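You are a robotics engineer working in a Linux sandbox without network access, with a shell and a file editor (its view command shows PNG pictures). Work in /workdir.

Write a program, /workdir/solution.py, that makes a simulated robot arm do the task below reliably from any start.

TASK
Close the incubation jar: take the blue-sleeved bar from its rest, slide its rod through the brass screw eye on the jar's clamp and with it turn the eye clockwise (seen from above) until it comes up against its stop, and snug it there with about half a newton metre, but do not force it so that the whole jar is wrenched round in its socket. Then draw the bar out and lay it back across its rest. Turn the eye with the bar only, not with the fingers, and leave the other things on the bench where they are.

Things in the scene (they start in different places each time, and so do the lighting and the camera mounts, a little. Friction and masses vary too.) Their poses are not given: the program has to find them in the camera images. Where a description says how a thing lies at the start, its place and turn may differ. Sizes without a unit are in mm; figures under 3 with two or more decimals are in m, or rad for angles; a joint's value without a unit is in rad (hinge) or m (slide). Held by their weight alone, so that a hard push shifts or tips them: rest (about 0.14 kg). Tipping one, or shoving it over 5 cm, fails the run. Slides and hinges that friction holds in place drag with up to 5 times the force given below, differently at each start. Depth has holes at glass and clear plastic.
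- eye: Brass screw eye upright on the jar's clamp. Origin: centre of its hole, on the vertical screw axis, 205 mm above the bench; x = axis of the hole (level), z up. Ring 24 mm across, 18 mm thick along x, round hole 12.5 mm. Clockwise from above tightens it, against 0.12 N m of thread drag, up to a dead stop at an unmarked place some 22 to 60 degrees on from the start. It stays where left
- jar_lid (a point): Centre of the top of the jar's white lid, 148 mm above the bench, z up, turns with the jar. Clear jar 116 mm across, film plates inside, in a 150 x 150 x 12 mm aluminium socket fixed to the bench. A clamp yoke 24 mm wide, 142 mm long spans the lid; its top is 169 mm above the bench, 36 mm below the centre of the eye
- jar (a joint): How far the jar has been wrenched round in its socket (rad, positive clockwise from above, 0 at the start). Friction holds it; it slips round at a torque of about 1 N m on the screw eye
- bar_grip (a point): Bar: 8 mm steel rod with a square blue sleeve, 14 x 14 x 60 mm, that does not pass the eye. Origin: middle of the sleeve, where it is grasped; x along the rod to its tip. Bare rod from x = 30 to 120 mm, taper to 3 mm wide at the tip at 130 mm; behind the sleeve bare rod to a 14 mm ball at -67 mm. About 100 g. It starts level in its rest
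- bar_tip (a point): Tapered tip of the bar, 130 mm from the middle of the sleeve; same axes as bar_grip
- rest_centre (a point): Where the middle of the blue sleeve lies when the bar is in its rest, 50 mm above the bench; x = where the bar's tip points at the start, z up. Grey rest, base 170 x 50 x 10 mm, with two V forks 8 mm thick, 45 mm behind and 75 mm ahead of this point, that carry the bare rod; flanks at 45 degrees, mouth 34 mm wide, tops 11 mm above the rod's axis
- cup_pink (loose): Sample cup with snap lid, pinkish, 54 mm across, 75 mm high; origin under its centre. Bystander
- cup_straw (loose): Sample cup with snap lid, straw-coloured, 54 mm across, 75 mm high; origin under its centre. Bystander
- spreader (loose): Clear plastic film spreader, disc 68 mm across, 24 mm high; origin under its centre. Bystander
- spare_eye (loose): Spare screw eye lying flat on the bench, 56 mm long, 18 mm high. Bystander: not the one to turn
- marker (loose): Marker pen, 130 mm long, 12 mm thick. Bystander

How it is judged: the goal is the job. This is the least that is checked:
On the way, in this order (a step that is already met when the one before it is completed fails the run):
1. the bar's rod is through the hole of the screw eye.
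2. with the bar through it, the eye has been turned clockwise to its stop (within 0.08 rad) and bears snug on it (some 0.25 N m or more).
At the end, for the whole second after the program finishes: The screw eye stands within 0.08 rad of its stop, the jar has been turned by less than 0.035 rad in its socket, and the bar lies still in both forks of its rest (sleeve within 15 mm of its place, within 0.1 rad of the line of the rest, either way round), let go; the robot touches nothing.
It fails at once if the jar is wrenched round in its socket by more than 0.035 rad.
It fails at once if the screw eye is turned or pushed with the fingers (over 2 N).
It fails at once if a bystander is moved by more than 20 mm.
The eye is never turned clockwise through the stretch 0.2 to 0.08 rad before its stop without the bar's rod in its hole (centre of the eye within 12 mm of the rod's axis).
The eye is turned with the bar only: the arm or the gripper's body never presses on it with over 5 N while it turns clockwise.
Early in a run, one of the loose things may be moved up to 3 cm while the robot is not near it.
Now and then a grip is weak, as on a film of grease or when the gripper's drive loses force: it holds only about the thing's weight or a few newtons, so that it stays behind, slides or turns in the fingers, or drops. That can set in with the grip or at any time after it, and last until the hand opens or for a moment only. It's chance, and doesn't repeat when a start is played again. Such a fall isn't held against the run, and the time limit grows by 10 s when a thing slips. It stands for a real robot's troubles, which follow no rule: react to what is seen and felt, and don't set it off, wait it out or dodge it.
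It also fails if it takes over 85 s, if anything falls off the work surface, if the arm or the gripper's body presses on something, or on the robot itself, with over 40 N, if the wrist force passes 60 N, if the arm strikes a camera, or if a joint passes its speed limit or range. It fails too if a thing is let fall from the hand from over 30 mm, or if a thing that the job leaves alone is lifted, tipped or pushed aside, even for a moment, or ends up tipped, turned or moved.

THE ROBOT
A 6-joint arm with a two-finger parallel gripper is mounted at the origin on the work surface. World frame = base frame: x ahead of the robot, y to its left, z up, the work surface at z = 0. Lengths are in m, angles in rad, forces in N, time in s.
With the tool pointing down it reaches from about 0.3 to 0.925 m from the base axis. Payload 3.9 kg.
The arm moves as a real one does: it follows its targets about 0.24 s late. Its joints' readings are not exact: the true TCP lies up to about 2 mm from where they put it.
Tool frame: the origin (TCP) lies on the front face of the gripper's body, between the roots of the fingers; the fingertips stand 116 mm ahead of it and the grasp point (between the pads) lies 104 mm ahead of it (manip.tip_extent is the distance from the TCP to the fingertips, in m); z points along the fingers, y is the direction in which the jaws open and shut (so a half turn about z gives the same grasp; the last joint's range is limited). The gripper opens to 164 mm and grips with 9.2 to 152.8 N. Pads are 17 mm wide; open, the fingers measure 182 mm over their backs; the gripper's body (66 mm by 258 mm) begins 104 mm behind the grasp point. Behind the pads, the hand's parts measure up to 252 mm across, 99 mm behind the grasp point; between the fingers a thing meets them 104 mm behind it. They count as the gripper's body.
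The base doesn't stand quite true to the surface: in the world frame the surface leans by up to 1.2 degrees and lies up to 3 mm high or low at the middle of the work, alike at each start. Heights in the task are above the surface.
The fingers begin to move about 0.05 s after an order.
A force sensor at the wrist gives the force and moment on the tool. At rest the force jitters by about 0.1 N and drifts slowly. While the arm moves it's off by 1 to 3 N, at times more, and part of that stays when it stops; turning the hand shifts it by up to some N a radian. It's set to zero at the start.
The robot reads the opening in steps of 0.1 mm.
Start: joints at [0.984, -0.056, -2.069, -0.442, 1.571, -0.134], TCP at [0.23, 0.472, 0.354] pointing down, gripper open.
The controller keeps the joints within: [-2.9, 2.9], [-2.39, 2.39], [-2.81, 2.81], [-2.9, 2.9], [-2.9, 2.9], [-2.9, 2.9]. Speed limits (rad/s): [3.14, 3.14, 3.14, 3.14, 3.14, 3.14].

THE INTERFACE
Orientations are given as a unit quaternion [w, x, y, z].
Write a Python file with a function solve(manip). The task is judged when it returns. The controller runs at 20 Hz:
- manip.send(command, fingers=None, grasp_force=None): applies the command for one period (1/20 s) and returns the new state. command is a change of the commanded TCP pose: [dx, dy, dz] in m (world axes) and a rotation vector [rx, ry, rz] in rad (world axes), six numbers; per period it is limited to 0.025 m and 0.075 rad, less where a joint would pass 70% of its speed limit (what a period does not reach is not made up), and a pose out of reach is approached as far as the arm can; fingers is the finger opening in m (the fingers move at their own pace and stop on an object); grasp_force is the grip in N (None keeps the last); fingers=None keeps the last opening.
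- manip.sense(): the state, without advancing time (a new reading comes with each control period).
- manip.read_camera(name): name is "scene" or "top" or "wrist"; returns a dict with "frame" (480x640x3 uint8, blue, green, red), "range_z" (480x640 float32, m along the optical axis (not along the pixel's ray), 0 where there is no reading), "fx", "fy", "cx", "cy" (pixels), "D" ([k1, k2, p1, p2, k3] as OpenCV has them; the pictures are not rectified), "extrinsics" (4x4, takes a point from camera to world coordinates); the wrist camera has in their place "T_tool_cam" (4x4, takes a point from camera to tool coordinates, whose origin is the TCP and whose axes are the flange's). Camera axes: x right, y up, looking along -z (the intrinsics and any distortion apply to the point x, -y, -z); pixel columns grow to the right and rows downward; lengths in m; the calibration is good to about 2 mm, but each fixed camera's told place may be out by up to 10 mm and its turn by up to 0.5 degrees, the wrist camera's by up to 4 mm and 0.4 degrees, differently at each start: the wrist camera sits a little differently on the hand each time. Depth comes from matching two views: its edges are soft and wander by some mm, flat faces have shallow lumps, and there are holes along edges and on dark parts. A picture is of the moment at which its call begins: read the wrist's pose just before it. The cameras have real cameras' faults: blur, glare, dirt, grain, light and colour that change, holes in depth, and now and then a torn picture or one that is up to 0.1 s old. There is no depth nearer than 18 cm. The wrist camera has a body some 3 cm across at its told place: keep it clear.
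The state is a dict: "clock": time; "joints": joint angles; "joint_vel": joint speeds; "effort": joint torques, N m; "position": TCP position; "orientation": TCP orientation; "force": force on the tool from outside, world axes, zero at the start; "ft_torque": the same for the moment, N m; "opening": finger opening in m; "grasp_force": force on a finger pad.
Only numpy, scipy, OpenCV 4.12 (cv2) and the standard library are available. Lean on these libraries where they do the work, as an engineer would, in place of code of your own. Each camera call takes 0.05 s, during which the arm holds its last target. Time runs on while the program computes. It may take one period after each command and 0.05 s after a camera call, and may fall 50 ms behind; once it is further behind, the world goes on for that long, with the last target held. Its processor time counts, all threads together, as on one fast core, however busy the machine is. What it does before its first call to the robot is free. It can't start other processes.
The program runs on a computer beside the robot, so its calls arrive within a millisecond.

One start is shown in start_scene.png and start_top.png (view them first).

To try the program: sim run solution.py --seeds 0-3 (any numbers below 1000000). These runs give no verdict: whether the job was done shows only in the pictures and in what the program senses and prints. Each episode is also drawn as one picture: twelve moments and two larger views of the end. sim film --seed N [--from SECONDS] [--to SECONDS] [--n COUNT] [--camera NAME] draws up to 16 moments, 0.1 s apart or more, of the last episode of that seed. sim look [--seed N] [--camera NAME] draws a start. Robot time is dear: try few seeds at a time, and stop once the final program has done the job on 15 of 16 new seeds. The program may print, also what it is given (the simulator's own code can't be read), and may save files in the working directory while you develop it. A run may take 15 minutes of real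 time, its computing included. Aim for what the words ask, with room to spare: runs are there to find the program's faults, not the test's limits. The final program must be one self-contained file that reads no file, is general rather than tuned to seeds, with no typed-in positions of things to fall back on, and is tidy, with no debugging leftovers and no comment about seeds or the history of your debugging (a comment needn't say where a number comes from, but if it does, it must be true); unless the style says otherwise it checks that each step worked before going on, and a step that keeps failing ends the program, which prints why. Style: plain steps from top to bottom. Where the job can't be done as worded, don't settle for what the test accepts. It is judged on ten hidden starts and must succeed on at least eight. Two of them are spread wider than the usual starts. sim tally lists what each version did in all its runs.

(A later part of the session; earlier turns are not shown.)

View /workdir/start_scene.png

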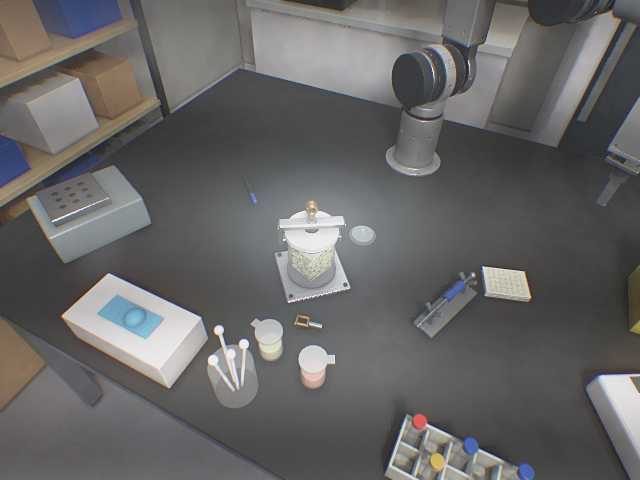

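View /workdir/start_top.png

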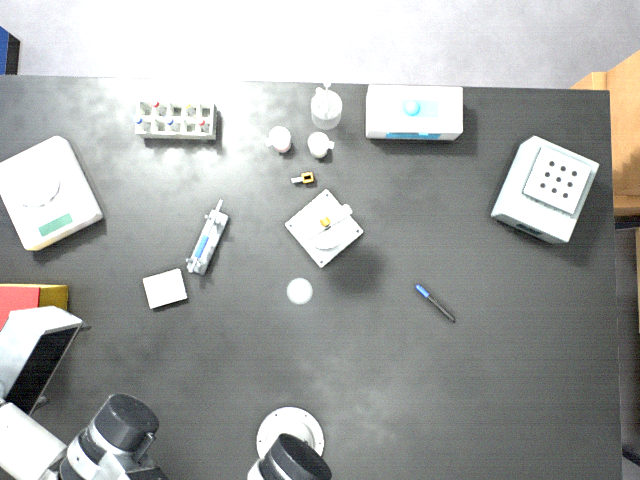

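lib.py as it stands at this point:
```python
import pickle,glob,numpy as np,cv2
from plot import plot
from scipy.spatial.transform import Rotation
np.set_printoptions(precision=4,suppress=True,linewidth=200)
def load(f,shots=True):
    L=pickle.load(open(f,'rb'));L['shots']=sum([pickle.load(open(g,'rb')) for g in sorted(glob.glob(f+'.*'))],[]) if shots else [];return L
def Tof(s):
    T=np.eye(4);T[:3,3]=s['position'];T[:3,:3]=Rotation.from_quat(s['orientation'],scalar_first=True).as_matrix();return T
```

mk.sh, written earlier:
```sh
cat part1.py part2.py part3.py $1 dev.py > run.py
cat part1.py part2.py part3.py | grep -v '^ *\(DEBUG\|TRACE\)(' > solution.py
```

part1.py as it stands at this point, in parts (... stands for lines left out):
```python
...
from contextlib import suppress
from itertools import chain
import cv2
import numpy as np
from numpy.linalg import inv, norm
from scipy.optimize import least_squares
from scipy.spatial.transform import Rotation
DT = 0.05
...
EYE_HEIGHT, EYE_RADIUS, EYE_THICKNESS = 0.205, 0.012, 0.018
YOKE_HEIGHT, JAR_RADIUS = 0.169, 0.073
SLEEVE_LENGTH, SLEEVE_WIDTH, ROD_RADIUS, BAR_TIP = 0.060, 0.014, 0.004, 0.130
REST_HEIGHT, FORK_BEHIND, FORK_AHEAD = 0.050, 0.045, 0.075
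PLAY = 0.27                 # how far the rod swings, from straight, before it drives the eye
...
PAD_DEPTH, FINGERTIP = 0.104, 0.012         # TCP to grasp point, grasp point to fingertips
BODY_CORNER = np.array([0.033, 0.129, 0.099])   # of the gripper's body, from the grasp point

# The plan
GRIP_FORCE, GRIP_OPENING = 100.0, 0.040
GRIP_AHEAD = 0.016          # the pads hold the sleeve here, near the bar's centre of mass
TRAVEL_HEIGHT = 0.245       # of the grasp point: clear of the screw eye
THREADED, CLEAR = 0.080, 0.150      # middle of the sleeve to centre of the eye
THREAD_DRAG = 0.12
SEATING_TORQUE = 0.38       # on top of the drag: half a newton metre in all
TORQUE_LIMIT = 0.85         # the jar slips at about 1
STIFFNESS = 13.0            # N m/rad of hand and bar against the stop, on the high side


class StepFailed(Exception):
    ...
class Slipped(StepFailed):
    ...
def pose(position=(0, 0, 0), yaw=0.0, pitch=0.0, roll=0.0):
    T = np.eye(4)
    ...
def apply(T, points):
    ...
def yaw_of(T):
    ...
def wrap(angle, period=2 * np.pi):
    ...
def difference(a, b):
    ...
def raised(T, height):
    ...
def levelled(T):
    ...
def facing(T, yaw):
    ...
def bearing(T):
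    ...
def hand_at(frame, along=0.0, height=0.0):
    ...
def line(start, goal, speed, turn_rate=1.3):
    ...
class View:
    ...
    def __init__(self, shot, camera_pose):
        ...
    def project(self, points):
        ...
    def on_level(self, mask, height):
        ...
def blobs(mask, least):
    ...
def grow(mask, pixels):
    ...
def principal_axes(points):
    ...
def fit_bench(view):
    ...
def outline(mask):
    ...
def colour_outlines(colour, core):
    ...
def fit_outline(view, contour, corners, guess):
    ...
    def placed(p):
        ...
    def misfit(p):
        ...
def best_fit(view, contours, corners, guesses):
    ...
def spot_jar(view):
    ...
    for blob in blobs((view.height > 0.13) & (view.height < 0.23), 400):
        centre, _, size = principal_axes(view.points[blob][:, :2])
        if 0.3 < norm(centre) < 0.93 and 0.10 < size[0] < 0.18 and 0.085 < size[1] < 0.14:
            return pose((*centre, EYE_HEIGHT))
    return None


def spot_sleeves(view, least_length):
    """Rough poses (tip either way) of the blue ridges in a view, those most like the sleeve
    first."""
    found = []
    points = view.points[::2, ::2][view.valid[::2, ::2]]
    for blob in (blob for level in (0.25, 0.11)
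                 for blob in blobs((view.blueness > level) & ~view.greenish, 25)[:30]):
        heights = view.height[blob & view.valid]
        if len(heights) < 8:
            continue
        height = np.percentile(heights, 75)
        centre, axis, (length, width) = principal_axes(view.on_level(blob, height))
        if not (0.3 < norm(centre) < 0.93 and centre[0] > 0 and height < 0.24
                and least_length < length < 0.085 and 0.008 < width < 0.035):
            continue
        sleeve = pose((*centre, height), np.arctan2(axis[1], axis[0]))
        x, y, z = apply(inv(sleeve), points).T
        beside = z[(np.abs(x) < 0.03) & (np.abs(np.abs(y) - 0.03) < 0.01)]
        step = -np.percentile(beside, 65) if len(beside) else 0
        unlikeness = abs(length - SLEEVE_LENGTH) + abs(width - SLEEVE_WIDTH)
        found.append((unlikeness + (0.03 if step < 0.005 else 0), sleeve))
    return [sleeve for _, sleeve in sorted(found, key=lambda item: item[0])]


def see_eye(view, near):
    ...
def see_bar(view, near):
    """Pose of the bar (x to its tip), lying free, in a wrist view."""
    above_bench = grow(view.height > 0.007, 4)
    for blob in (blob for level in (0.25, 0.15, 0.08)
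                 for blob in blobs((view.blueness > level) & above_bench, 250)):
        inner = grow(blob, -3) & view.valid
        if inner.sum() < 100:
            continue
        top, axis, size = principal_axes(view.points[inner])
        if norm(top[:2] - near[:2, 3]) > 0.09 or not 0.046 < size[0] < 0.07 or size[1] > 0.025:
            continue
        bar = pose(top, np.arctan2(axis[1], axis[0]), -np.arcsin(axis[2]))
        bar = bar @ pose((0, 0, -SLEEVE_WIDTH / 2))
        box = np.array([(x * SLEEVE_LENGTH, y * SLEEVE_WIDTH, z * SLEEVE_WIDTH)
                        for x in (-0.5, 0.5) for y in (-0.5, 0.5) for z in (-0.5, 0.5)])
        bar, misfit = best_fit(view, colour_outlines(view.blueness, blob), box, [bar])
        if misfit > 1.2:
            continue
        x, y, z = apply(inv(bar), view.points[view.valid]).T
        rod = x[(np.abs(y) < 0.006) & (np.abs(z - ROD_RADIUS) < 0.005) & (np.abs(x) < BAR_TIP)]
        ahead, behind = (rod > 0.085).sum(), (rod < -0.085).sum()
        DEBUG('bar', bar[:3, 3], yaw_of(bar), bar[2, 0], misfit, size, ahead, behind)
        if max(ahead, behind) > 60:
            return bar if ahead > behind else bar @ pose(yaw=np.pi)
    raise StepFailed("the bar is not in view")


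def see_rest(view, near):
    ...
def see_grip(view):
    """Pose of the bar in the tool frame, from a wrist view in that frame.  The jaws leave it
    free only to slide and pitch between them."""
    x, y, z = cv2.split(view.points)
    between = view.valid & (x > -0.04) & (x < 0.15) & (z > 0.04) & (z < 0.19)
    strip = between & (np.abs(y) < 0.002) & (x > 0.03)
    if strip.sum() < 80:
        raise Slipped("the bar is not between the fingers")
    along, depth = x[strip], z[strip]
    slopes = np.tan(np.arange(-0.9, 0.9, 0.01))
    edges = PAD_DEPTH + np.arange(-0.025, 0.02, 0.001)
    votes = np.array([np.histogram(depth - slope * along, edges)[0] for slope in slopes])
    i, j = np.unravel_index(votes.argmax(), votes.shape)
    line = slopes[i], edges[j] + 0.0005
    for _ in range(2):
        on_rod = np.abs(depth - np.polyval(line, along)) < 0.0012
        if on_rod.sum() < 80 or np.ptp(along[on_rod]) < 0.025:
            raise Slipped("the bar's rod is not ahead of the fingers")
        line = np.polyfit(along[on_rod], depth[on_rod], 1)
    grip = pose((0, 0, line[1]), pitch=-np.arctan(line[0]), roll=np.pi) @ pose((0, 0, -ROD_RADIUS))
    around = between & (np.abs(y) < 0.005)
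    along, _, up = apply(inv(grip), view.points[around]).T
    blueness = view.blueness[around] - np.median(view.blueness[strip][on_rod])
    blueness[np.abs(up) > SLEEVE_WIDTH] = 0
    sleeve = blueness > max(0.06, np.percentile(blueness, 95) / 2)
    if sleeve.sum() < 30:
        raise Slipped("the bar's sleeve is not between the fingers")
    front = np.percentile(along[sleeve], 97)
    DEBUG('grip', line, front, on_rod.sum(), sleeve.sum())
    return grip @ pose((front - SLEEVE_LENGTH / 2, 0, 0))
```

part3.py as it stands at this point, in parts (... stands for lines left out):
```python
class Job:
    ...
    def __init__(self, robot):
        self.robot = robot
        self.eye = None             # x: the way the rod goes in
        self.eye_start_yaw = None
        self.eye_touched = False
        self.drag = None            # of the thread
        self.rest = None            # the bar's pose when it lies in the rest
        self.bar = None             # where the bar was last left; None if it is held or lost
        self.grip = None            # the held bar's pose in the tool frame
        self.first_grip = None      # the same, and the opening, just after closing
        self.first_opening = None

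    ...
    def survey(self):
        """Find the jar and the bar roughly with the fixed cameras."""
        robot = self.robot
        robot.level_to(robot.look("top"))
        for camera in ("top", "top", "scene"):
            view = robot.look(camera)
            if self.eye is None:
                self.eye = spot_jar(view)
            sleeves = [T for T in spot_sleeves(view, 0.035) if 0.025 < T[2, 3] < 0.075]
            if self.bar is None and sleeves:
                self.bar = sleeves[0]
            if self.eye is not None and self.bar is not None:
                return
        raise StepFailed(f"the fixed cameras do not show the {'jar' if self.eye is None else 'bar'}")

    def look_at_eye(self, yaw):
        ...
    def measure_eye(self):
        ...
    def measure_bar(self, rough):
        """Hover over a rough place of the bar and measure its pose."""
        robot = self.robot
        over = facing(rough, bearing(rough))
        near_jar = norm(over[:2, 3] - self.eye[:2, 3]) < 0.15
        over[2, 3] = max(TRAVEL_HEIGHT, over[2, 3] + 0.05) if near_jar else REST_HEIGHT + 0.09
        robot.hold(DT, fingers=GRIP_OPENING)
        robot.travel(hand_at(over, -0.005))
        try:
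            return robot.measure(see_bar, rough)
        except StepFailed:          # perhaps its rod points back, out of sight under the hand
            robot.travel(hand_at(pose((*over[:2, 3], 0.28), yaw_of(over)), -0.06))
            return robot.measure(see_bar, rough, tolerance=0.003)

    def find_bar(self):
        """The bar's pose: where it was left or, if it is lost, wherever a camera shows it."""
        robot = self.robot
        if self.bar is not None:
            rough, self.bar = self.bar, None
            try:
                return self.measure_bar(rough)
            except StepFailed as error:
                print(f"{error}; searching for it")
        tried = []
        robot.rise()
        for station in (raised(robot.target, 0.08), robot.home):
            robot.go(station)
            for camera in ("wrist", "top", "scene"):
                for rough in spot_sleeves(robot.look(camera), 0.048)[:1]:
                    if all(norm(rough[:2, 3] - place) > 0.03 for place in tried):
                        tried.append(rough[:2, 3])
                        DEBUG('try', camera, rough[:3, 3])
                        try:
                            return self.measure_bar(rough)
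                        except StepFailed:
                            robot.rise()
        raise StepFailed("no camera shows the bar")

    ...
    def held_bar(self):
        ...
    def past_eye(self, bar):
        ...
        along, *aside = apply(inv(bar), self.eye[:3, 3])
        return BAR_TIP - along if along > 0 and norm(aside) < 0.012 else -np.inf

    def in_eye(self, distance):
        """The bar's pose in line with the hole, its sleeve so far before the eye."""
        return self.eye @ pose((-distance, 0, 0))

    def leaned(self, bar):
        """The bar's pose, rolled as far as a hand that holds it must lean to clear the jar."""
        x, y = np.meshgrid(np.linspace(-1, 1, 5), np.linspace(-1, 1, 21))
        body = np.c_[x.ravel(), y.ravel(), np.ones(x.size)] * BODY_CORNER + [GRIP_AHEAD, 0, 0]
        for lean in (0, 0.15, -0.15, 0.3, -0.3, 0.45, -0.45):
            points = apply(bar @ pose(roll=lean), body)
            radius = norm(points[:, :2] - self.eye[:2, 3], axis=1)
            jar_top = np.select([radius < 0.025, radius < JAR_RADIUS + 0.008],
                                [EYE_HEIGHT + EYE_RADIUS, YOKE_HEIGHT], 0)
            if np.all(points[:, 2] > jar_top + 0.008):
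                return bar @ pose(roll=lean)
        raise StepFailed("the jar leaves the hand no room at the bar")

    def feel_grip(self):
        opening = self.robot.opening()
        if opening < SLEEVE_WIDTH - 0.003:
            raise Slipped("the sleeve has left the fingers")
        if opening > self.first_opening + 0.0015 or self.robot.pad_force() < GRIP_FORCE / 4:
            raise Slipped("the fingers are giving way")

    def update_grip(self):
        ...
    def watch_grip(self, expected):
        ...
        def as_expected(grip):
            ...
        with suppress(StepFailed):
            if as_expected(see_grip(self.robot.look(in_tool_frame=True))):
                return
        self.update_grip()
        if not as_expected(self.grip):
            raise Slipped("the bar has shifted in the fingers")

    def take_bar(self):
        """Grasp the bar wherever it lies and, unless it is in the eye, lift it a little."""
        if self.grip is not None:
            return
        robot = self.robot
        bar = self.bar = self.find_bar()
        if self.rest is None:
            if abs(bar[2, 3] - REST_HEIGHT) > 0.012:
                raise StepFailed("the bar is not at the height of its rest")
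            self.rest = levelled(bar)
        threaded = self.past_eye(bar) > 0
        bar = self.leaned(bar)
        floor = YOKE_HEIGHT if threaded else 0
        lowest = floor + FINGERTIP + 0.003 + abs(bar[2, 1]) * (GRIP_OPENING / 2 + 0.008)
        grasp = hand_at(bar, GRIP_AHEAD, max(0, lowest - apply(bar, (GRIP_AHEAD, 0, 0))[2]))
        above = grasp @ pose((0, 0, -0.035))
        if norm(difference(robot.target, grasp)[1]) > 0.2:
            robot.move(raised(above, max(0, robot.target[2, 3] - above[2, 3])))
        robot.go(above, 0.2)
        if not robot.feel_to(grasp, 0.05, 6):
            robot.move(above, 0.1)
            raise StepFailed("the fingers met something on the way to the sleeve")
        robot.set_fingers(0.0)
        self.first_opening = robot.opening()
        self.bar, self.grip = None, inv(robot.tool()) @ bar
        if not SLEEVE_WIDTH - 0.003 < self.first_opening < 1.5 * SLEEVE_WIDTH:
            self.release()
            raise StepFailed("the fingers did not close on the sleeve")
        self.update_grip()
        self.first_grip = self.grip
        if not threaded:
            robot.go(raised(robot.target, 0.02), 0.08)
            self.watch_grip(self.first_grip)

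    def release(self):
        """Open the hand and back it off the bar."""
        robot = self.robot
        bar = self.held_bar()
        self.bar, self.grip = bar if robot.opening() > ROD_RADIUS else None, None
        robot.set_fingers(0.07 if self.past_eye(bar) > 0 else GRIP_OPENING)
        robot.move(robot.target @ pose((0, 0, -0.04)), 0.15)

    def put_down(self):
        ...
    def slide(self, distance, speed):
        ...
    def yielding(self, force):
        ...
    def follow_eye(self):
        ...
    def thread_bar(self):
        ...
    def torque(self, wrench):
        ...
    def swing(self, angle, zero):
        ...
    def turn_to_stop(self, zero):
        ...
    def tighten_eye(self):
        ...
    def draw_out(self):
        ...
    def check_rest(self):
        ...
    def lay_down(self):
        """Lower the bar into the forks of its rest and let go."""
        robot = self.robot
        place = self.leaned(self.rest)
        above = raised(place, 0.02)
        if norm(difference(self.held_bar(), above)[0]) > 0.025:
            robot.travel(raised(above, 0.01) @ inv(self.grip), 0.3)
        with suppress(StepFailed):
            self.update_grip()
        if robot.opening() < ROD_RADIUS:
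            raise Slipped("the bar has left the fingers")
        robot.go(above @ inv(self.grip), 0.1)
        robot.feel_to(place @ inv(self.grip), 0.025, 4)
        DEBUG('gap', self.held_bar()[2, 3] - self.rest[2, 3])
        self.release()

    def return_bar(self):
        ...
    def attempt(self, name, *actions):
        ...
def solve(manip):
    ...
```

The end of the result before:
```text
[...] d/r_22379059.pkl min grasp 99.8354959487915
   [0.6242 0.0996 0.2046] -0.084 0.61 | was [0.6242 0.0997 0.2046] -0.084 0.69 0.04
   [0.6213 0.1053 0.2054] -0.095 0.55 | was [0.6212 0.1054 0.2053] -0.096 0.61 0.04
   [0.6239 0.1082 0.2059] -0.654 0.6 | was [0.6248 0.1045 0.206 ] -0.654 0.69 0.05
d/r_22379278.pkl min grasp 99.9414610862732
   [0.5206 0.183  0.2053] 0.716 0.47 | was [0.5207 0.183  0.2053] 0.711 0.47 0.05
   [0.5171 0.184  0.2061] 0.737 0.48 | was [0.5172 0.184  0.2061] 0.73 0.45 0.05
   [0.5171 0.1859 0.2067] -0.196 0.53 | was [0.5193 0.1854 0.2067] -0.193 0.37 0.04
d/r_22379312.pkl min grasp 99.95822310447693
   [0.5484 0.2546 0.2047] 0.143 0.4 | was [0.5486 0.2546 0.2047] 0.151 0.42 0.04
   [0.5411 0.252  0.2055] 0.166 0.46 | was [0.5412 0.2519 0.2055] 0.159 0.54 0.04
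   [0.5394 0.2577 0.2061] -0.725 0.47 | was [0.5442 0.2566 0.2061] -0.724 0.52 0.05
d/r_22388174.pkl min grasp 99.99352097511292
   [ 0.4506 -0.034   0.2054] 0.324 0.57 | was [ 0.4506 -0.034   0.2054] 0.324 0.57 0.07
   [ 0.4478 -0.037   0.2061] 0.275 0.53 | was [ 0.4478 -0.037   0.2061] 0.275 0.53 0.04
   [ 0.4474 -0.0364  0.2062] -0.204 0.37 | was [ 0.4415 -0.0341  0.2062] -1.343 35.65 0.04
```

```bash
cd /workdir; cat > inj.sh <<'E'
# name seed mark delay dur fingers
echo "FAULTS=[dict(mark='$3',delay=$4,dur=$5,hand=dict(fingers=$6))]" > f.py; sh mk.sh f.py; cp run.py run_$1.py; echo "=== $1"; sim run run_$1.py --seeds $2 | grep -v '^1 run'
E
sh inj.sh A 12 'done take' 2.0 0.4 0.03; sh inj.sh B 13 'done take' 11 0.5 0.025; sh inj.sh D 9 'done thread' 0.5 1.0 0.0146
```

```text
=== A
seed 12: ran (39.15 s, 0.5 s of it while the program computed)
  peaks (forces smoothed over 0.04 s; joint_speed as a share of its limit): {'wrist_N': 2.13, 'joint_speed': 0.43}
  printed:
    0.20 done find the jar and the bar
    7.00 fix [-0.      0.0001]
    7.00 done measure the screw eye
    13.90 done take the bar
    15.90 INJECT {'mark': 'done take', 'delay': 2.0, 'dur': 0.4, 'hand': {'fingers': 0.03}, 't': 15.9}
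    thread the bar and tighten the eye: the bar has left the fingers
    17.45 failed
    20.00 try wrist [ 0.497  -0.1408  0.0139]
    thread the bar and tighten the eye: the jar leaves the hand no room at the bar
    24.80 failed
    thread the bar and tighten the eye: the jar leaves the hand no room at the bar
    28.50 failed
    thread the bar and tighten the eye: the jar leaves the hand no room at the bar
    34.10 failed
    thread the bar and tighten the eye: the jar leaves the hand no room at the bar
    37.80 failed
    giving up: could not thread the bar and tighten the eye
    d/r_22394707.pkl END 37.8
seed 12 drawn, picture: /workdir/pics/film_20_12.png
=== B
seed 13: stopped at 85.00 s: out of time (85.0 s, 2.76 s of it while the program computed)
  peaks (forces smoothed over 0.04 s; joint_speed as a share of its limit): {'wrist_N': 2.84, 'joint_speed': 0.43}
  printed:
    0.20 done find the jar and the bar
    6.30 fix [-0.0008  0.0032]
    6.30 done measure the screw eye
    13.90 done take the bar
    24.90 INJECT {'mark': 'done take', 'delay': 11, 'dur': 0.5, 'hand': {'fingers': 0.025}, 't': 24.9}
    thread the bar and tighten the eye: the fingers are giving way
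    25.00 failed
    the bar is not in view; searching for it
    31.94 try wrist [ 0.4874 -0.0821  0.1921]
    39.65 try scene [ 0.367  -0.3098  0.0034]
    thread the bar and tighten the eye: no camera shows the bar
    47.05 failed
    48.40 try wrist [ 0.5534 -0.5951  0.058 ]
    54.35 try top [ 0.4917 -0.0747  0.1848]
    59.98 try scene [ 0.3728 -0.3065  0.0085]
    thread the bar and tighten the eye: no camera shows the bar
    70.53 failed
    71.98 try top [ 0.4918 -0.0745  0.187 ]
    77.91 try scene [ 0.3677 -0.3102  0.0039]
seed 13 drawn, picture: /workdir/pics/film_21_13.png
=== D
seed 9: ran (58.0 s, 0.65 s of it while the program computed)
  peaks (forces smoothed over 0.04 s; joint_speed as a share of its limit): {'wrist_N': 4.76, 'joint_speed': 0.43}
  printed:
    0.20 done find the jar and the bar
    6.17 fix [-0.0001  0.0025]
    6.17 done measure the screw eye
    13.32 done take the bar
    31.98 snug 0.4917 0.1518
    eye turned 28 degrees and snugged with 0.49 N m
    32.27 done thread the bar and tighten the eye
    32.77 INJECT {'mark': 'done thread', 'delay': 0.5, 'dur': 1.0, 'hand': {'fingers': 0.0146}, 't': 32.775}
    lay the bar back in its rest: the fingers are giving way
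    32.88 failed
    49.07 rest [ 0.0014 -0.0002  0.    ] -0.0004
    54.22 gap 0.0027
    56.62 final [ 0.0002 -0.0001 -0.0004] -0.0012 0.0128
    56.62 done lay the bar back in its rest
    done: the jar is closed and the bar is back in its rest
    d/r_22411259.pkl END 56.6167
seed 9 drawn, picture: /workdir/pics/film_22_9.png
```

```bash
cd /workdir; sim film --seed 13 --from 25 --to 36 --n 12 --camera wrist; sim film --seed 12 --from 15.5 --to 26 --n 12 --camera wrist; sim film --seed 9 --from 32.5 --to 47 --n 16 --camera wrist; ls -t d | head -30
```

```text
picture: /workdir/pics/part_0_13.png
picture: /workdir/pics/part_1_12.png
picture: /workdir/pics/part_2_9.png
r_22411259.pkl.048
r_22411259.pkl.040
r_22411259.pkl.032
r_22411259.pkl.024
r_22411259.pkl.016
r_22411259.pkl.008
r_22411259.pkl.000
r_22411259.pkl
r_22394707.pkl.024
r_22394707.pkl.016
r_22394707.pkl.008
r_22394707.pkl.000
r_22394707.pkl
r_22388174.pkl.040
r_22388174.pkl.032
r_22388174.pkl.024
r_22388174.pkl.016
r_22388174.pkl.008
r_22388174.pkl.000
r_22388174.pkl
r_22379312.pkl.032
r_22379312.pkl.024
r_22379312.pkl.016
r_22379312.pkl.008
r_22379312.pkl.000
r_22379312.pkl
r_22379278.pkl.032
r_22379278.pkl.024
r_22379278.pkl.016
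r_22379278.pkl.008
```

View /workdir/pics/part_0_13.png

View /workdir/pics/part_1_12.png

View /workdir/pics/part_2_9.png

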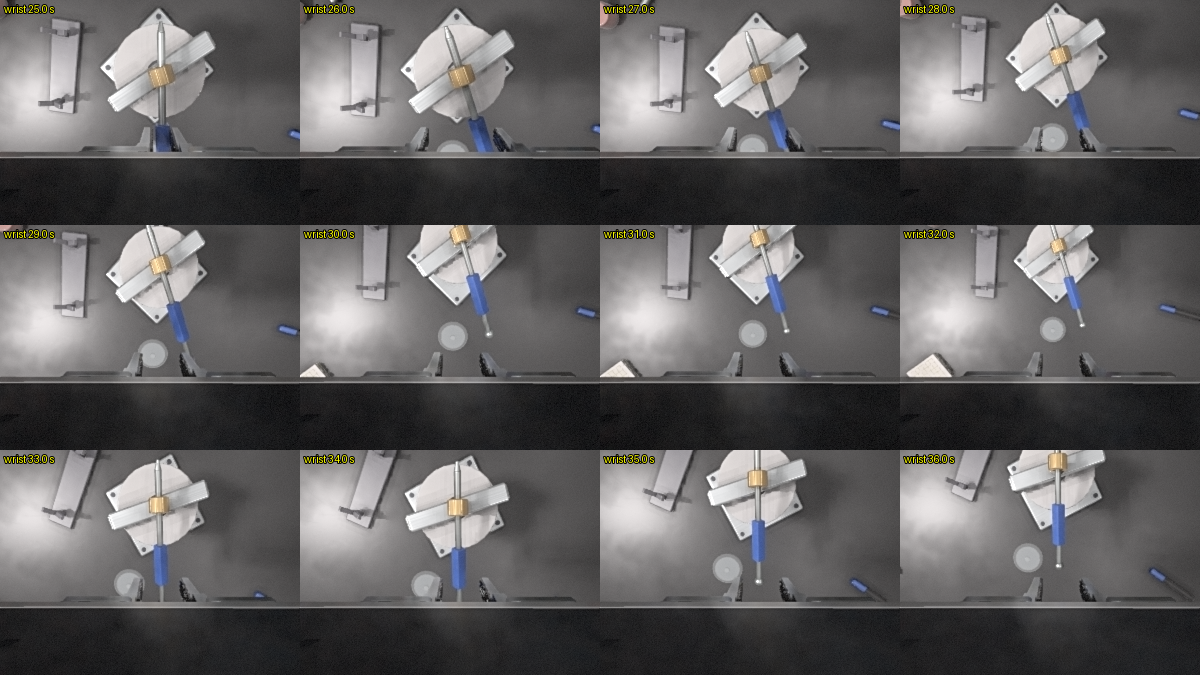

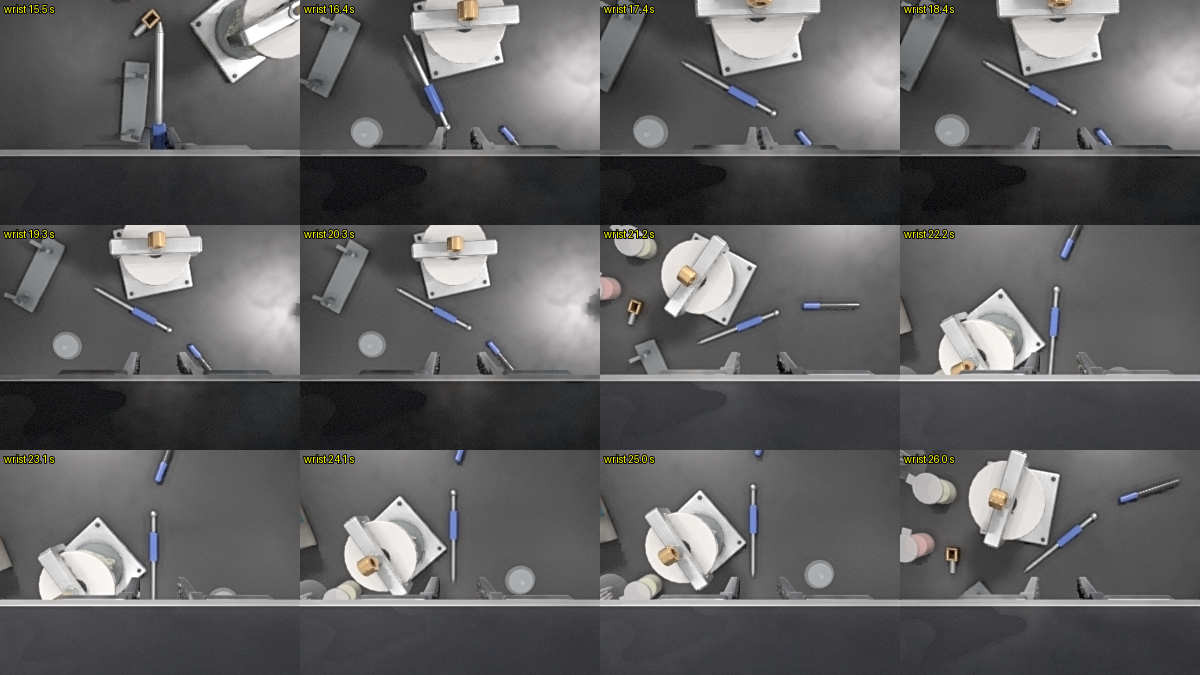

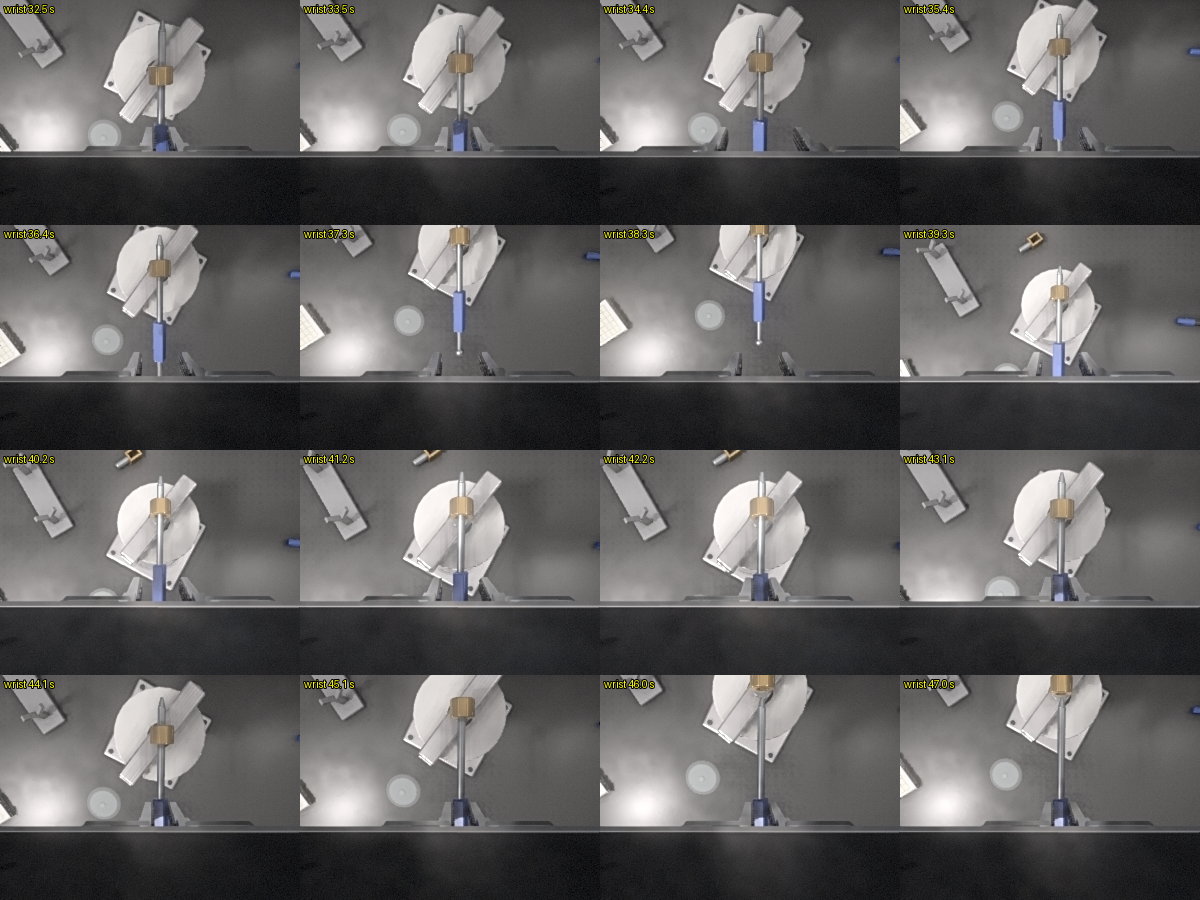

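```bash
cd /workdir; python3 - <<'E'
s=open('part1.py').read()
s=s.replace('''        bar, misfit = best_fit(view, colour_outlines(view.blueness, blob), box, [bar])
        if misfit > 1.2:
            continue
''','''        bar, misfit = best_fit(view, colour_outlines(view.blueness, blob), box,
                               [bar @ pose(roll=roll) for roll in (0, 0.4, -0.4, 0.8)])
        if misfit > 1.2:
            DEBUG('bar', 'misfit', misfit)
            continue
        bar = pose(bar[:3, 3], yaw_of(bar), -np.arcsin(bar[2, 0]))
''')
s=s.replace("(rod > 0.085).sum(), (rod < -0.085).sum()","(rod > 0.08).sum(), (rod < -0.08).sum()")
s=s.replace("(np.abs(z - ROD_RADIUS) < 0.005)","(np.abs(z - ROD_RADIUS) < 0.006)")
s=s.replace("THREADED, CLEAR =","ROD_HOLDS = (0.11, 0.05, -0.062)    # where else to pinch it when the sleeve is out of reach\nTHREADED, CLEAR =")
open('part1.py','w').write(s)

s=open('part3.py').read()
s=s.replace('''        self.grip = None            # the held''','''        self.decoys = []            # places of other blue things
        self.grip = None            # the held''')
s=s.replace('''            sleeves = [T for T in spot_sleeves(view, 0.035) if 0.025 < T[2, 3] < 0.075]
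            if self.bar is None and sleeves:
                self.bar = sleeves[0]
''','''            for sleeve in spot_sleeves(view):
                if self.bar is None and 0.025 < sleeve[2, 3] < 0.075:
                    self.bar = facing(sleeve, bearing(sleeve))
                elif self.bar is None or norm(sleeve[:2, 3] - self.bar[:2, 3]) > 0.05:
                    self.decoys.append(sleeve[:2, 3])
''')
s=s.replace("        over = facing(rough, bearing(rough))\n","        over = levelled(rough)\n")
a=s.index("        tried = []");b=s.index('        raise StepFailed("no camera shows')
s=s[:a]+'''        ruled_out = list(self.decoys)
        heading = yaw_of(robot.target)
        robot.rise()
        for station in (raised(robot.target, 0.06), robot.home):
            robot.go(station)
            for camera in ("wrist", "top", "scene"):
                for rough in spot_sleeves(robot.look(camera))[:6]:
                    if all(norm(rough[:2, 3] - place) > 0.04 for place in ruled_out):
                        ruled_out.append(rough[:2, 3])
                        DEBUG('try', camera, rough[:3, 3])
                        with suppress(StepFailed):
                            return self.measure_bar(facing(rough, heading))
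                        robot.rise()
                        break
'''+s[b:]
a=s.index("    def leaned");b=s.index("    def feel_grip")
s=s[:a]+'''    def leaned(self, bar, along, most=0.45):
        """The bar's pose, rolled as far as a hand that holds it so far along must lean to clear
        the jar; None if no lean will do."""
        x, y = np.meshgrid(np.linspace(-1, 1, 5), np.linspace(-1, 1, 21))
        body = np.c_[x.ravel(), y.ravel(), np.ones(x.size)] * BODY_CORNER + [along, 0, 0]
        for lean in sorted(np.arange(-most, most + 0.01, 0.15), key=abs):
            points = apply(bar @ pose(roll=lean), body)
            radius = norm(points[:, :2] - self.eye[:2, 3], axis=1)
            jar_top = np.select([radius < 0.025, radius < JAR_RADIUS + 0.008],
                                [EYE_HEIGHT + EYE_RADIUS, YOKE_HEIGHT], 0)
            if np.all(points[:, 2] > jar_top + 0.008):
                return bar @ pose(roll=lean)
        return None

'''+s[b:]
a=s.index("    def take_bar");b=s.index("    def release")
s=s[:a]+'''    def grasp(self, bar, along):
        """Close the fingers on the bar so far along it."""
        robot = self.robot
        floor = YOKE_HEIGHT if self.past_eye(bar) > 0 else 0
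        lowest = floor + FINGERTIP + 0.003 + abs(bar[2, 1]) * (GRIP_OPENING / 2 + 0.008)
        grasp = hand_at(bar, along, max(0, lowest - apply(bar, (along, 0, 0))[2]))
        above = grasp @ pose((0, 0, -0.035))
        shift, turn = difference(robot.target, above)
        if norm(shift[:2]) > 0.04 or norm(turn) > 0.2:
            robot.move(raised(above, max(0, -shift[2])))
        robot.go(above, 0.2)
        if not robot.feel_to(grasp, 0.05, 6):
            robot.move(above, 0.1)
            raise StepFailed("the fingers met something on the way to the bar")
        robot.set_fingers(0.0)
        self.bar, self.grip = None, inv(robot.tool()) @ bar
        self.first_opening = robot.opening()
        if not ROD_RADIUS < self.first_opening < 1.5 * SLEEVE_WIDTH:
            self.release()
            raise StepFailed("the fingers did not close on the bar")

    def rescue(self, bar):
        """Carry a bar that has fallen close beside the jar to its rest, by the rod."""
        for along in ROD_HOLDS:
            leaned = self.leaned(bar, along, most=0.15)
            if leaned is not None:
                self.grasp(leaned, along)
                self.lay_down()
                return
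        raise StepFailed("the jar leaves the hand no room at the bar")

    def take_bar(self):
        """Grasp the sleeve wherever it lies and, unless it is in the eye, lift it a little."""
        if self.grip is not None:
            return
        robot = self.robot
        bar = self.bar = self.find_bar()
        if self.rest is None:
            self.rest = levelled(bar)
        on_bench = bar[2, 3] < REST_HEIGHT / 2
        leaned = self.leaned(bar, GRIP_AHEAD, most=0.15 if on_bench else 0.45)
        if leaned is None:
            self.rescue(bar)
            self.take_bar()
            return
        self.grasp(leaned, GRIP_AHEAD)
        self.update_grip()
        self.first_grip = self.grip
        if self.past_eye(bar) < 0:
            robot.go(raised(robot.target, 0.02), 0.08)
        self.watch_grip(self.first_grip)

'''+s[b:]
s=s.replace('''        place = self.leaned(self.rest)
''','''        place = self.leaned(self.rest, along=apply(inv(self.grip), (0, 0, PAD_DEPTH))[0])
        if place is None:
            raise StepFailed("the jar leaves the hand no room at the rest")
''')
open('part3.py','w').write(s)
s=open('part1.py').read()
s=s.replace("spot_sleeves(view, least_length)","spot_sleeves(view)").replace("least_length <","0.035 <")
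open('part1.py','w').write(s)
E
python3 - <<'E'
from lib import *
L=load('d/r_22411259.pkl',0)
for t,a in L['marks']:
    if 33<t<47:print(round(t,2),a)
print([(round(s['clock'],1),s['opening']) for s in L['log'] if 41<s['clock']<57][::15])
E
sh inj.sh A 12 'done take' 2.0 0.4 0.03; sh inj.sh B 13 'done take' 11 0.5 0.025
```

```text
33.08 ('grip', array([-0.0931,  0.1001]), np.float64(0.1068056355297967), np.int64(477), np.int64(1902))
33.17 ('grip', array([-0.2485,  0.1197]), np.float64(0.01128818748211301), np.int64(871), np.int64(737))
33.27 ('grip', array([-0.2931,  0.1231]), np.float64(0.011404812969828839), np.int64(790), np.int64(747))
33.38 ('grip', array([-0.2903,  0.1232]), np.float64(0.012221162763007365), np.int64(723), np.int64(718))
37.97 ('bar', array([ 0.3568, -0.0152,  0.1786]), np.float64(2.934774254142861), np.float64(-0.3236696345255886), np.float64(1.0286177559574514), array([0.0557, 0.0124, 0.0084]), np.int64(0), np.int64(264))
38.07 ('bar', array([ 0.3565, -0.0151,  0.1787]), np.float64(2.9329788336497002), np.float64(-0.2997479856376676), np.float64(1.077125918644294), array([0.0552, 0.0126, 0.0067]), np.int64(0), np.int64(256))
41.97 ('grip', array([0.0206, 0.1036]), np.float64(0.01356338232235611), np.int64(1032), np.int64(902))
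42.07 ('grip', array([0.0187, 0.1039]), np.float64(0.013500318151333773), np.int64(1020), np.int64(899))
42.77 ('grip', array([0.0089, 0.1034]), np.float64(0.0132968957442523), np.int64(1068), np.int64(804))
43.27 ('grip', array([0.0194, 0.1038]), np.float64(0.013824662662963649), np.int64(1013), np.int64(652))
43.77 ('grip', array([0.0201, 0.1037]), np.float64(0.013722492510644353), np.int64(1048), np.int64(878))
44.52 ('grip', array([0.0305, 0.1036]), np.float64(0.013572972804073161), np.int64(1008), np.int64(883))
45.02 ('grip', array([0.0276, 0.1036]), np.float64(0.013790721948058852), np.int64(1007), np.int64(895))
45.52 ('grip', array([0.019 , 0.1038]), np.float64(0.01395231222457723), np.int64(1344), np.int64(901))
46.02 ('grip', array([0.0196, 0.1038]), np.float64(0.013717776297522603), np.int64(1298), np.int64(883))
[(41.0, 0.039964), (41.8, 0.015347), (42.6, 0.015243999999999999), (43.5, 0.015243999999999999), (44.3, 0.015243999999999999), (45.1, 0.015243999999999999), (45.9, 0.015243999999999999), (46.7, 0.015243999999999999), (47.5, 0.015243999999999999), (48.2, 0.015243999999999999), (49.1, 0.015243999999999999), (49.9, 0.015243999999999999), (50.7, 0.015243999999999999), (51.4, 0.015243999999999999), (52.3, 0.015243999999999999), (53.0, 0.015243999999999999), (53.8, 0.015243999999999999), (54.5, 0.038933999999999996), (55.3, 0.039964), (56.0, 0.039964)]
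=== A
seed 12: ran (26.26 s, 0.06 s of it while the program computed)
  peaks (forces smoothed over 0.04 s; joint_speed as a share of its limit): {'wrist_N': 2.12, 'joint_speed': 0.43}
  printed:
    0.20 done find the jar and the bar
    7.00 fix [-0.      0.0001]
    7.00 done measure the screw eye
    14.00 done take the bar
    16.00 INJECT {'mark': 'done take', 'delay': 2.0, 'dur': 0.4, 'hand': {'fingers': 0.03}, 't': 16.0}
    thread the bar and tighten the eye: the bar has left the fingers
    17.55 failed
    20.05 try wrist [ 0.4982 -0.1303  0.0141]
    thread the bar and tighten the eye: the jar leaves the hand no room at the bar
    22.10 failed
    thread the bar and tighten the eye: the jar leaves the hand no room at the bar
    23.00 failed
    thread the bar and tighten the eye: the jar leaves the hand no room at the bar
    23.90 failed
    thread the bar and tighten the eye: the jar leaves the hand no room at the bar
    24.90 failed
    giving up: could not thread the bar and tighten the eye
    d/r_22421845.pkl END 24.9
seed 12 drawn, picture: /workdir/pics/film_23_12.png
=== B
seed 13: ran (60.3 s, 0.25 s of it while the program computed)
  peaks (forces smoothed over 0.04 s; joint_speed as a share of its limit): {'wrist_N': 5.75, 'joint_speed': 0.43}
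  printed:
    0.20 done find the jar and the bar
    6.30 fix [-0.0008  0.0032]
    6.30 done measure the screw eye
    13.90 done take the bar
    24.90 INJECT {'mark': 'done take', 'delay': 11, 'dur': 0.5, 'hand': {'fingers': 0.025}, 't': 24.9}
    thread the bar and tighten the eye: the fingers are giving way
    25.00 failed
    45.74 snug 0.4674 0.1051
    eye turned 42 degrees and snugged with 0.47 N m
    46.04 done thread the bar and tighten the eye
    51.19 rest [ 0.0007 -0.0025  0.    ] -0.0004
    56.34 gap 0.001
    58.89 final [-0.0002 -0.0018 -0.0002] 0.0011 0.0052
    58.89 done lay the bar back in its rest
    done: the jar is closed and the bar is back in its rest
    d/r_22428088.pkl END 58.8917
seed 13 drawn, picture: /workdir/pics/film_24_13.png
```

```bash
cd /workdir; sed -i 's/    blueness\[np.abs(up) > SLEEVE_WIDTH\] = 0/    blueness[(np.abs(up) > SLEEVE_WIDTH) | (along > SLEEVE_LENGTH)] = 0/' part1.py; sed -i "s/^        self.first_opening = robot.opening()/&\n        DEBUG('closed', self.first_opening, robot.pad_force(), bar[2, 1])/" part3.py; sh mk.sh; sim run run.py --seeds 20-27 | grep -v 'done find\|done meas\|drawn'
```

```text
seed 20: ran (52.39 s, 0.09 s of it while the program computed)
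  peaks (forces smoothed over 0.04 s; joint_speed as a share of its limit): {'wrist_N': 6.66, 'joint_speed': 0.43}
  printed:
    6.55 fix [-0.0014  0.0005]
    12.50 closed 0.0133 99.985 -0.0
    13.70 done take the bar
    37.45 snug 0.4949 0.2152
    eye turned 58 degrees and snugged with 0.49 N m
    37.75 done thread the bar and tighten the eye
    43.65 rest [ 0.0001 -0.0001  0.    ] 0.0139
    48.55 gap 0.0009
    51.00 final [-0.0012 -0.0002  0.0001] -0.0026 0.0038
    51.00 done lay the bar back in its rest
    done: the jar is closed and the bar is back in its rest
    d/r_22435819.pkl END 51.0
seed 21: ran (52.35 s, 0.3 s of it while the program computed)
  peaks (forces smoothed over 0.04 s; joint_speed as a share of its limit): {'wrist_N': 2.99, 'joint_speed': 0.45}
  printed:
    6.38 fix [0.0003 0.0011]
    12.72 closed 0.0133 99.9924 -0.0
    13.97 done take the bar
    36.62 snug 0.4637 0.1891
    eye turned 51 degrees and snugged with 0.46 N m
    36.92 done thread the bar and tighten the eye
    43.48 rest [-0.0001 -0.0036  0.    ] 0.0081
    48.48 gap 0.0009
    50.92 final [-0.0009 -0.0007 -0.0002] -0.0011 -0.0239
    50.92 done lay the bar back in its rest
    done: the jar is closed and the bar is back in its rest
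    d/r_22435733.pkl END 50.925
seed 22: ran (49.32 s, 0.12 s of it while the program computed)
  peaks (forces smoothed over 0.04 s; joint_speed as a share of its limit): {'wrist_N': 7.91, 'joint_speed': 0.43}
  printed:
    6.35 fix [-0.002   0.0013]
    12.55 closed 0.0143 99.9212 -0.2955
    13.80 done take the bar
    34.80 snug 0.4589 0.1047
    eye turned 48 degrees and snugged with 0.46 N m
    35.10 done thread the bar and tighten the eye
    40.30 rest [0.0002 0.0001 0.    ] -0.0085
    45.35 gap 0.0013
    47.90 final [-0.0004 -0.0011  0.    ] 0.0042 -0.0101
    47.90 done lay the bar back in its rest
    done: the jar is closed and the bar is back in its rest
    d/r_22436426.pkl END 47.9
seed 23: ran (50.04 s, 0.14 s of it while the program computed)
  peaks (forces smoothed over 0.04 s; joint_speed as a share of its limit): {'wrist_N': 5.32, 'joint_speed': 0.43}
  printed:
    6.35 fix [-0.0025  0.0015]
    12.35 closed 0.0132 99.997 -0.0
    13.60 done take the bar
    34.90 snug 0.4543 0.1824
    eye turned 42 degrees and snugged with 0.45 N m
    35.20 done thread the bar and tighten the eye
    41.15 rest [ 0.0004 -0.002   0.    ] -0.0036
    46.15 gap 0.001
    48.60 final [-0.0003  0.0002  0.0004] -0.0067 -0.0187
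    48.60 done lay the bar back in its rest
    done: the jar is closed and the bar is back in its rest
    d/r_22436128.pkl END 48.6
seed 24: ran (51.64 s, 0.29 s of it while the program computed)
  peaks (forces smoothed over 0.04 s; joint_speed as a share of its limit): {'wrist_N': 7.92, 'joint_speed': 0.46}
  printed:
    6.25 fix [ 0.0025 -0.0028]
    12.20 closed 0.0133 99.9983 -0.0
    13.45 done take the bar
    36.95 snug 0.4885 0.115
    eye turned 62 degrees and snugged with 0.49 N m
    37.35 done thread the bar and tighten the eye
    42.80 rest [ 0.0012 -0.0001  0.    ] 0.0025
    47.80 gap 0.0009
    50.25 final [ 0.0006 -0.0006 -0.0002] 0.0014 0.0124
    50.25 done lay the bar back in its rest
    done: the jar is closed and the bar is back in its rest
    d/r_22440811.pkl END 50.25
seed 25: ran (46.63 s, 0.17 s of it while the program computed)
  peaks (forces smoothed over 0.04 s; joint_speed as a share of its limit): {'wrist_N': 3.96, 'joint_speed': 0.44}
  printed:
    6.60 fix [-0.0024 -0.0023]
    12.40 closed 0.0133 99.9796 0.0
    13.65 done take the bar
    31.85 snug 0.4708 0.1148
    eye turned 28 degrees and snugged with 0.47 N m
    32.15 done thread the bar and tighten the eye
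    37.75 rest [ 0.0012 -0.0014  0.    ] -0.0018
    42.75 gap 0.0009
    45.20 final [-0.0006 -0.0003  0.0002] -0.0021 -0.0003
    45.20 done lay the bar back in its rest
    done: the jar is closed and the bar is back in its rest
    d/r_22440653.pkl END 45.2
seed 26: stopped at 85.00 s: out of time (85.0 s, 0.13 s of it while the program computed)
  peaks (forces smoothed over 0.04 s; joint_speed as a share of its limit): {'wrist_N': 4.35, 'joint_speed': 0.53}
  printed:
    6.00 fix [-0.0045 -0.0001]
    12.43 closed 0.0133 99.9841 -0.0
    take the bar: the fingers are giving way
    13.53 failed
    15.93 gap 0.0009
    23.13 closed 0.0133 99.9922 0.0
    24.38 done take the bar
    44.63 snug 0.4695 0.1366
    eye turned 40 degrees and snugged with 0.47 N m
    44.93 done thread the bar and tighten the eye
    51.18 rest [-0.0011 -0.0009  0.    ] -0.0027
    56.23 gap 0.001
    lay the bar back in its rest: the bar is not in view
    58.98 failed
    64.88 closed 0.0133 99.9972 0.0
    68.73 rest [-0.0008 -0.0005  0.    ] -0.0112
    73.73 gap 0.0009
    lay the bar back in its rest: the bar is not in view
    76.48 failed
    82.38 closed 0.0133 99.9881 0.0
seed 27: ran (45.28 s, 0.17 s of it while the program computed)
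  peaks (forces smoothed over 0.04 s; joint_speed as a share of its limit): {'wrist_N': 3.46, 'joint_speed': 0.42}
  printed:
    6.49 fix [-0.0003  0.0035]
    12.19 closed 0.0133 99.9957 0.0
    13.44 done take the bar
    31.04 snug 0.4651 0.1451
    eye turned 27 degrees and snugged with 0.47 N m
    31.34 done thread the bar and tighten the eye
    36.49 rest [ 0.0003 -0.0014  0.    ] -0.0005
    41.44 gap 0.0009
    43.89 final [-0.0006 -0.0005 -0.    ] -0.0 -0.0064
    43.89 done lay the bar back in its rest
    done: the jar is closed and the bar is back in its rest
    d/r_22440966.pkl END 43.8917
8 run
```

```bash
cd /workdir; sim film --seed 26 --from 57 --to 62 --n 4 --camera wrist; cat > f.py <<'E'
def solve(manip):
    job=Job(Robot(manip));job.survey();job.measure_eye();job.take_bar();job.lay_down()
    job.robot.go(hand_at(job.rest,-.005,.09))
    try:job.robot.measure(see_bar,job.rest)
    except StepFailed as e:print(e)
    print([m for m in _L['marks'] if m[1][0]=='bar'])
E
sh mk.sh f.py; sim run run.py --seeds 26
```

View /workdir/pics/part_3_26.png

```text
picture: /workdir/pics/part_3_26.png
seed 26: ran (19.79 s, 0.14 s of it while the program computed)
  peaks (forces smoothed over 0.04 s; joint_speed as a share of its limit): {'wrist_N': 1.91, 'joint_speed': 0.53}
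  printed:
    6.00 fix [-0.0045 -0.0001]
    12.39 closed 0.0133 99.9829 -0.0
    15.74 gap 0.0009
    the bar is not in view
    [(9.175, ('bar', array([ 0.5505, -0.2145,  0.0449]), np.float64(2.8760592926659054), np.float64(0.008362732283435132), np.float64(0.6109426911773124), array([0.0462, 0.0096, 0.0039]), np.int64(0), np.int64(769))), (9.3417, ('bar', array([ 0.5501, -0.2142,  0.045 ]), np.float64(2.870472389470176), np.float64(0.006260518818134523), np.float64(0.6241357151296809), array([0.0467, 0.0093, 0.004 ]), np.int64(0), np.int64(812)))]
    d/r_22447053.pkl END 18.4917
seed 26 drawn, picture: /workdir/pics/film_33_26.png
1 run
```

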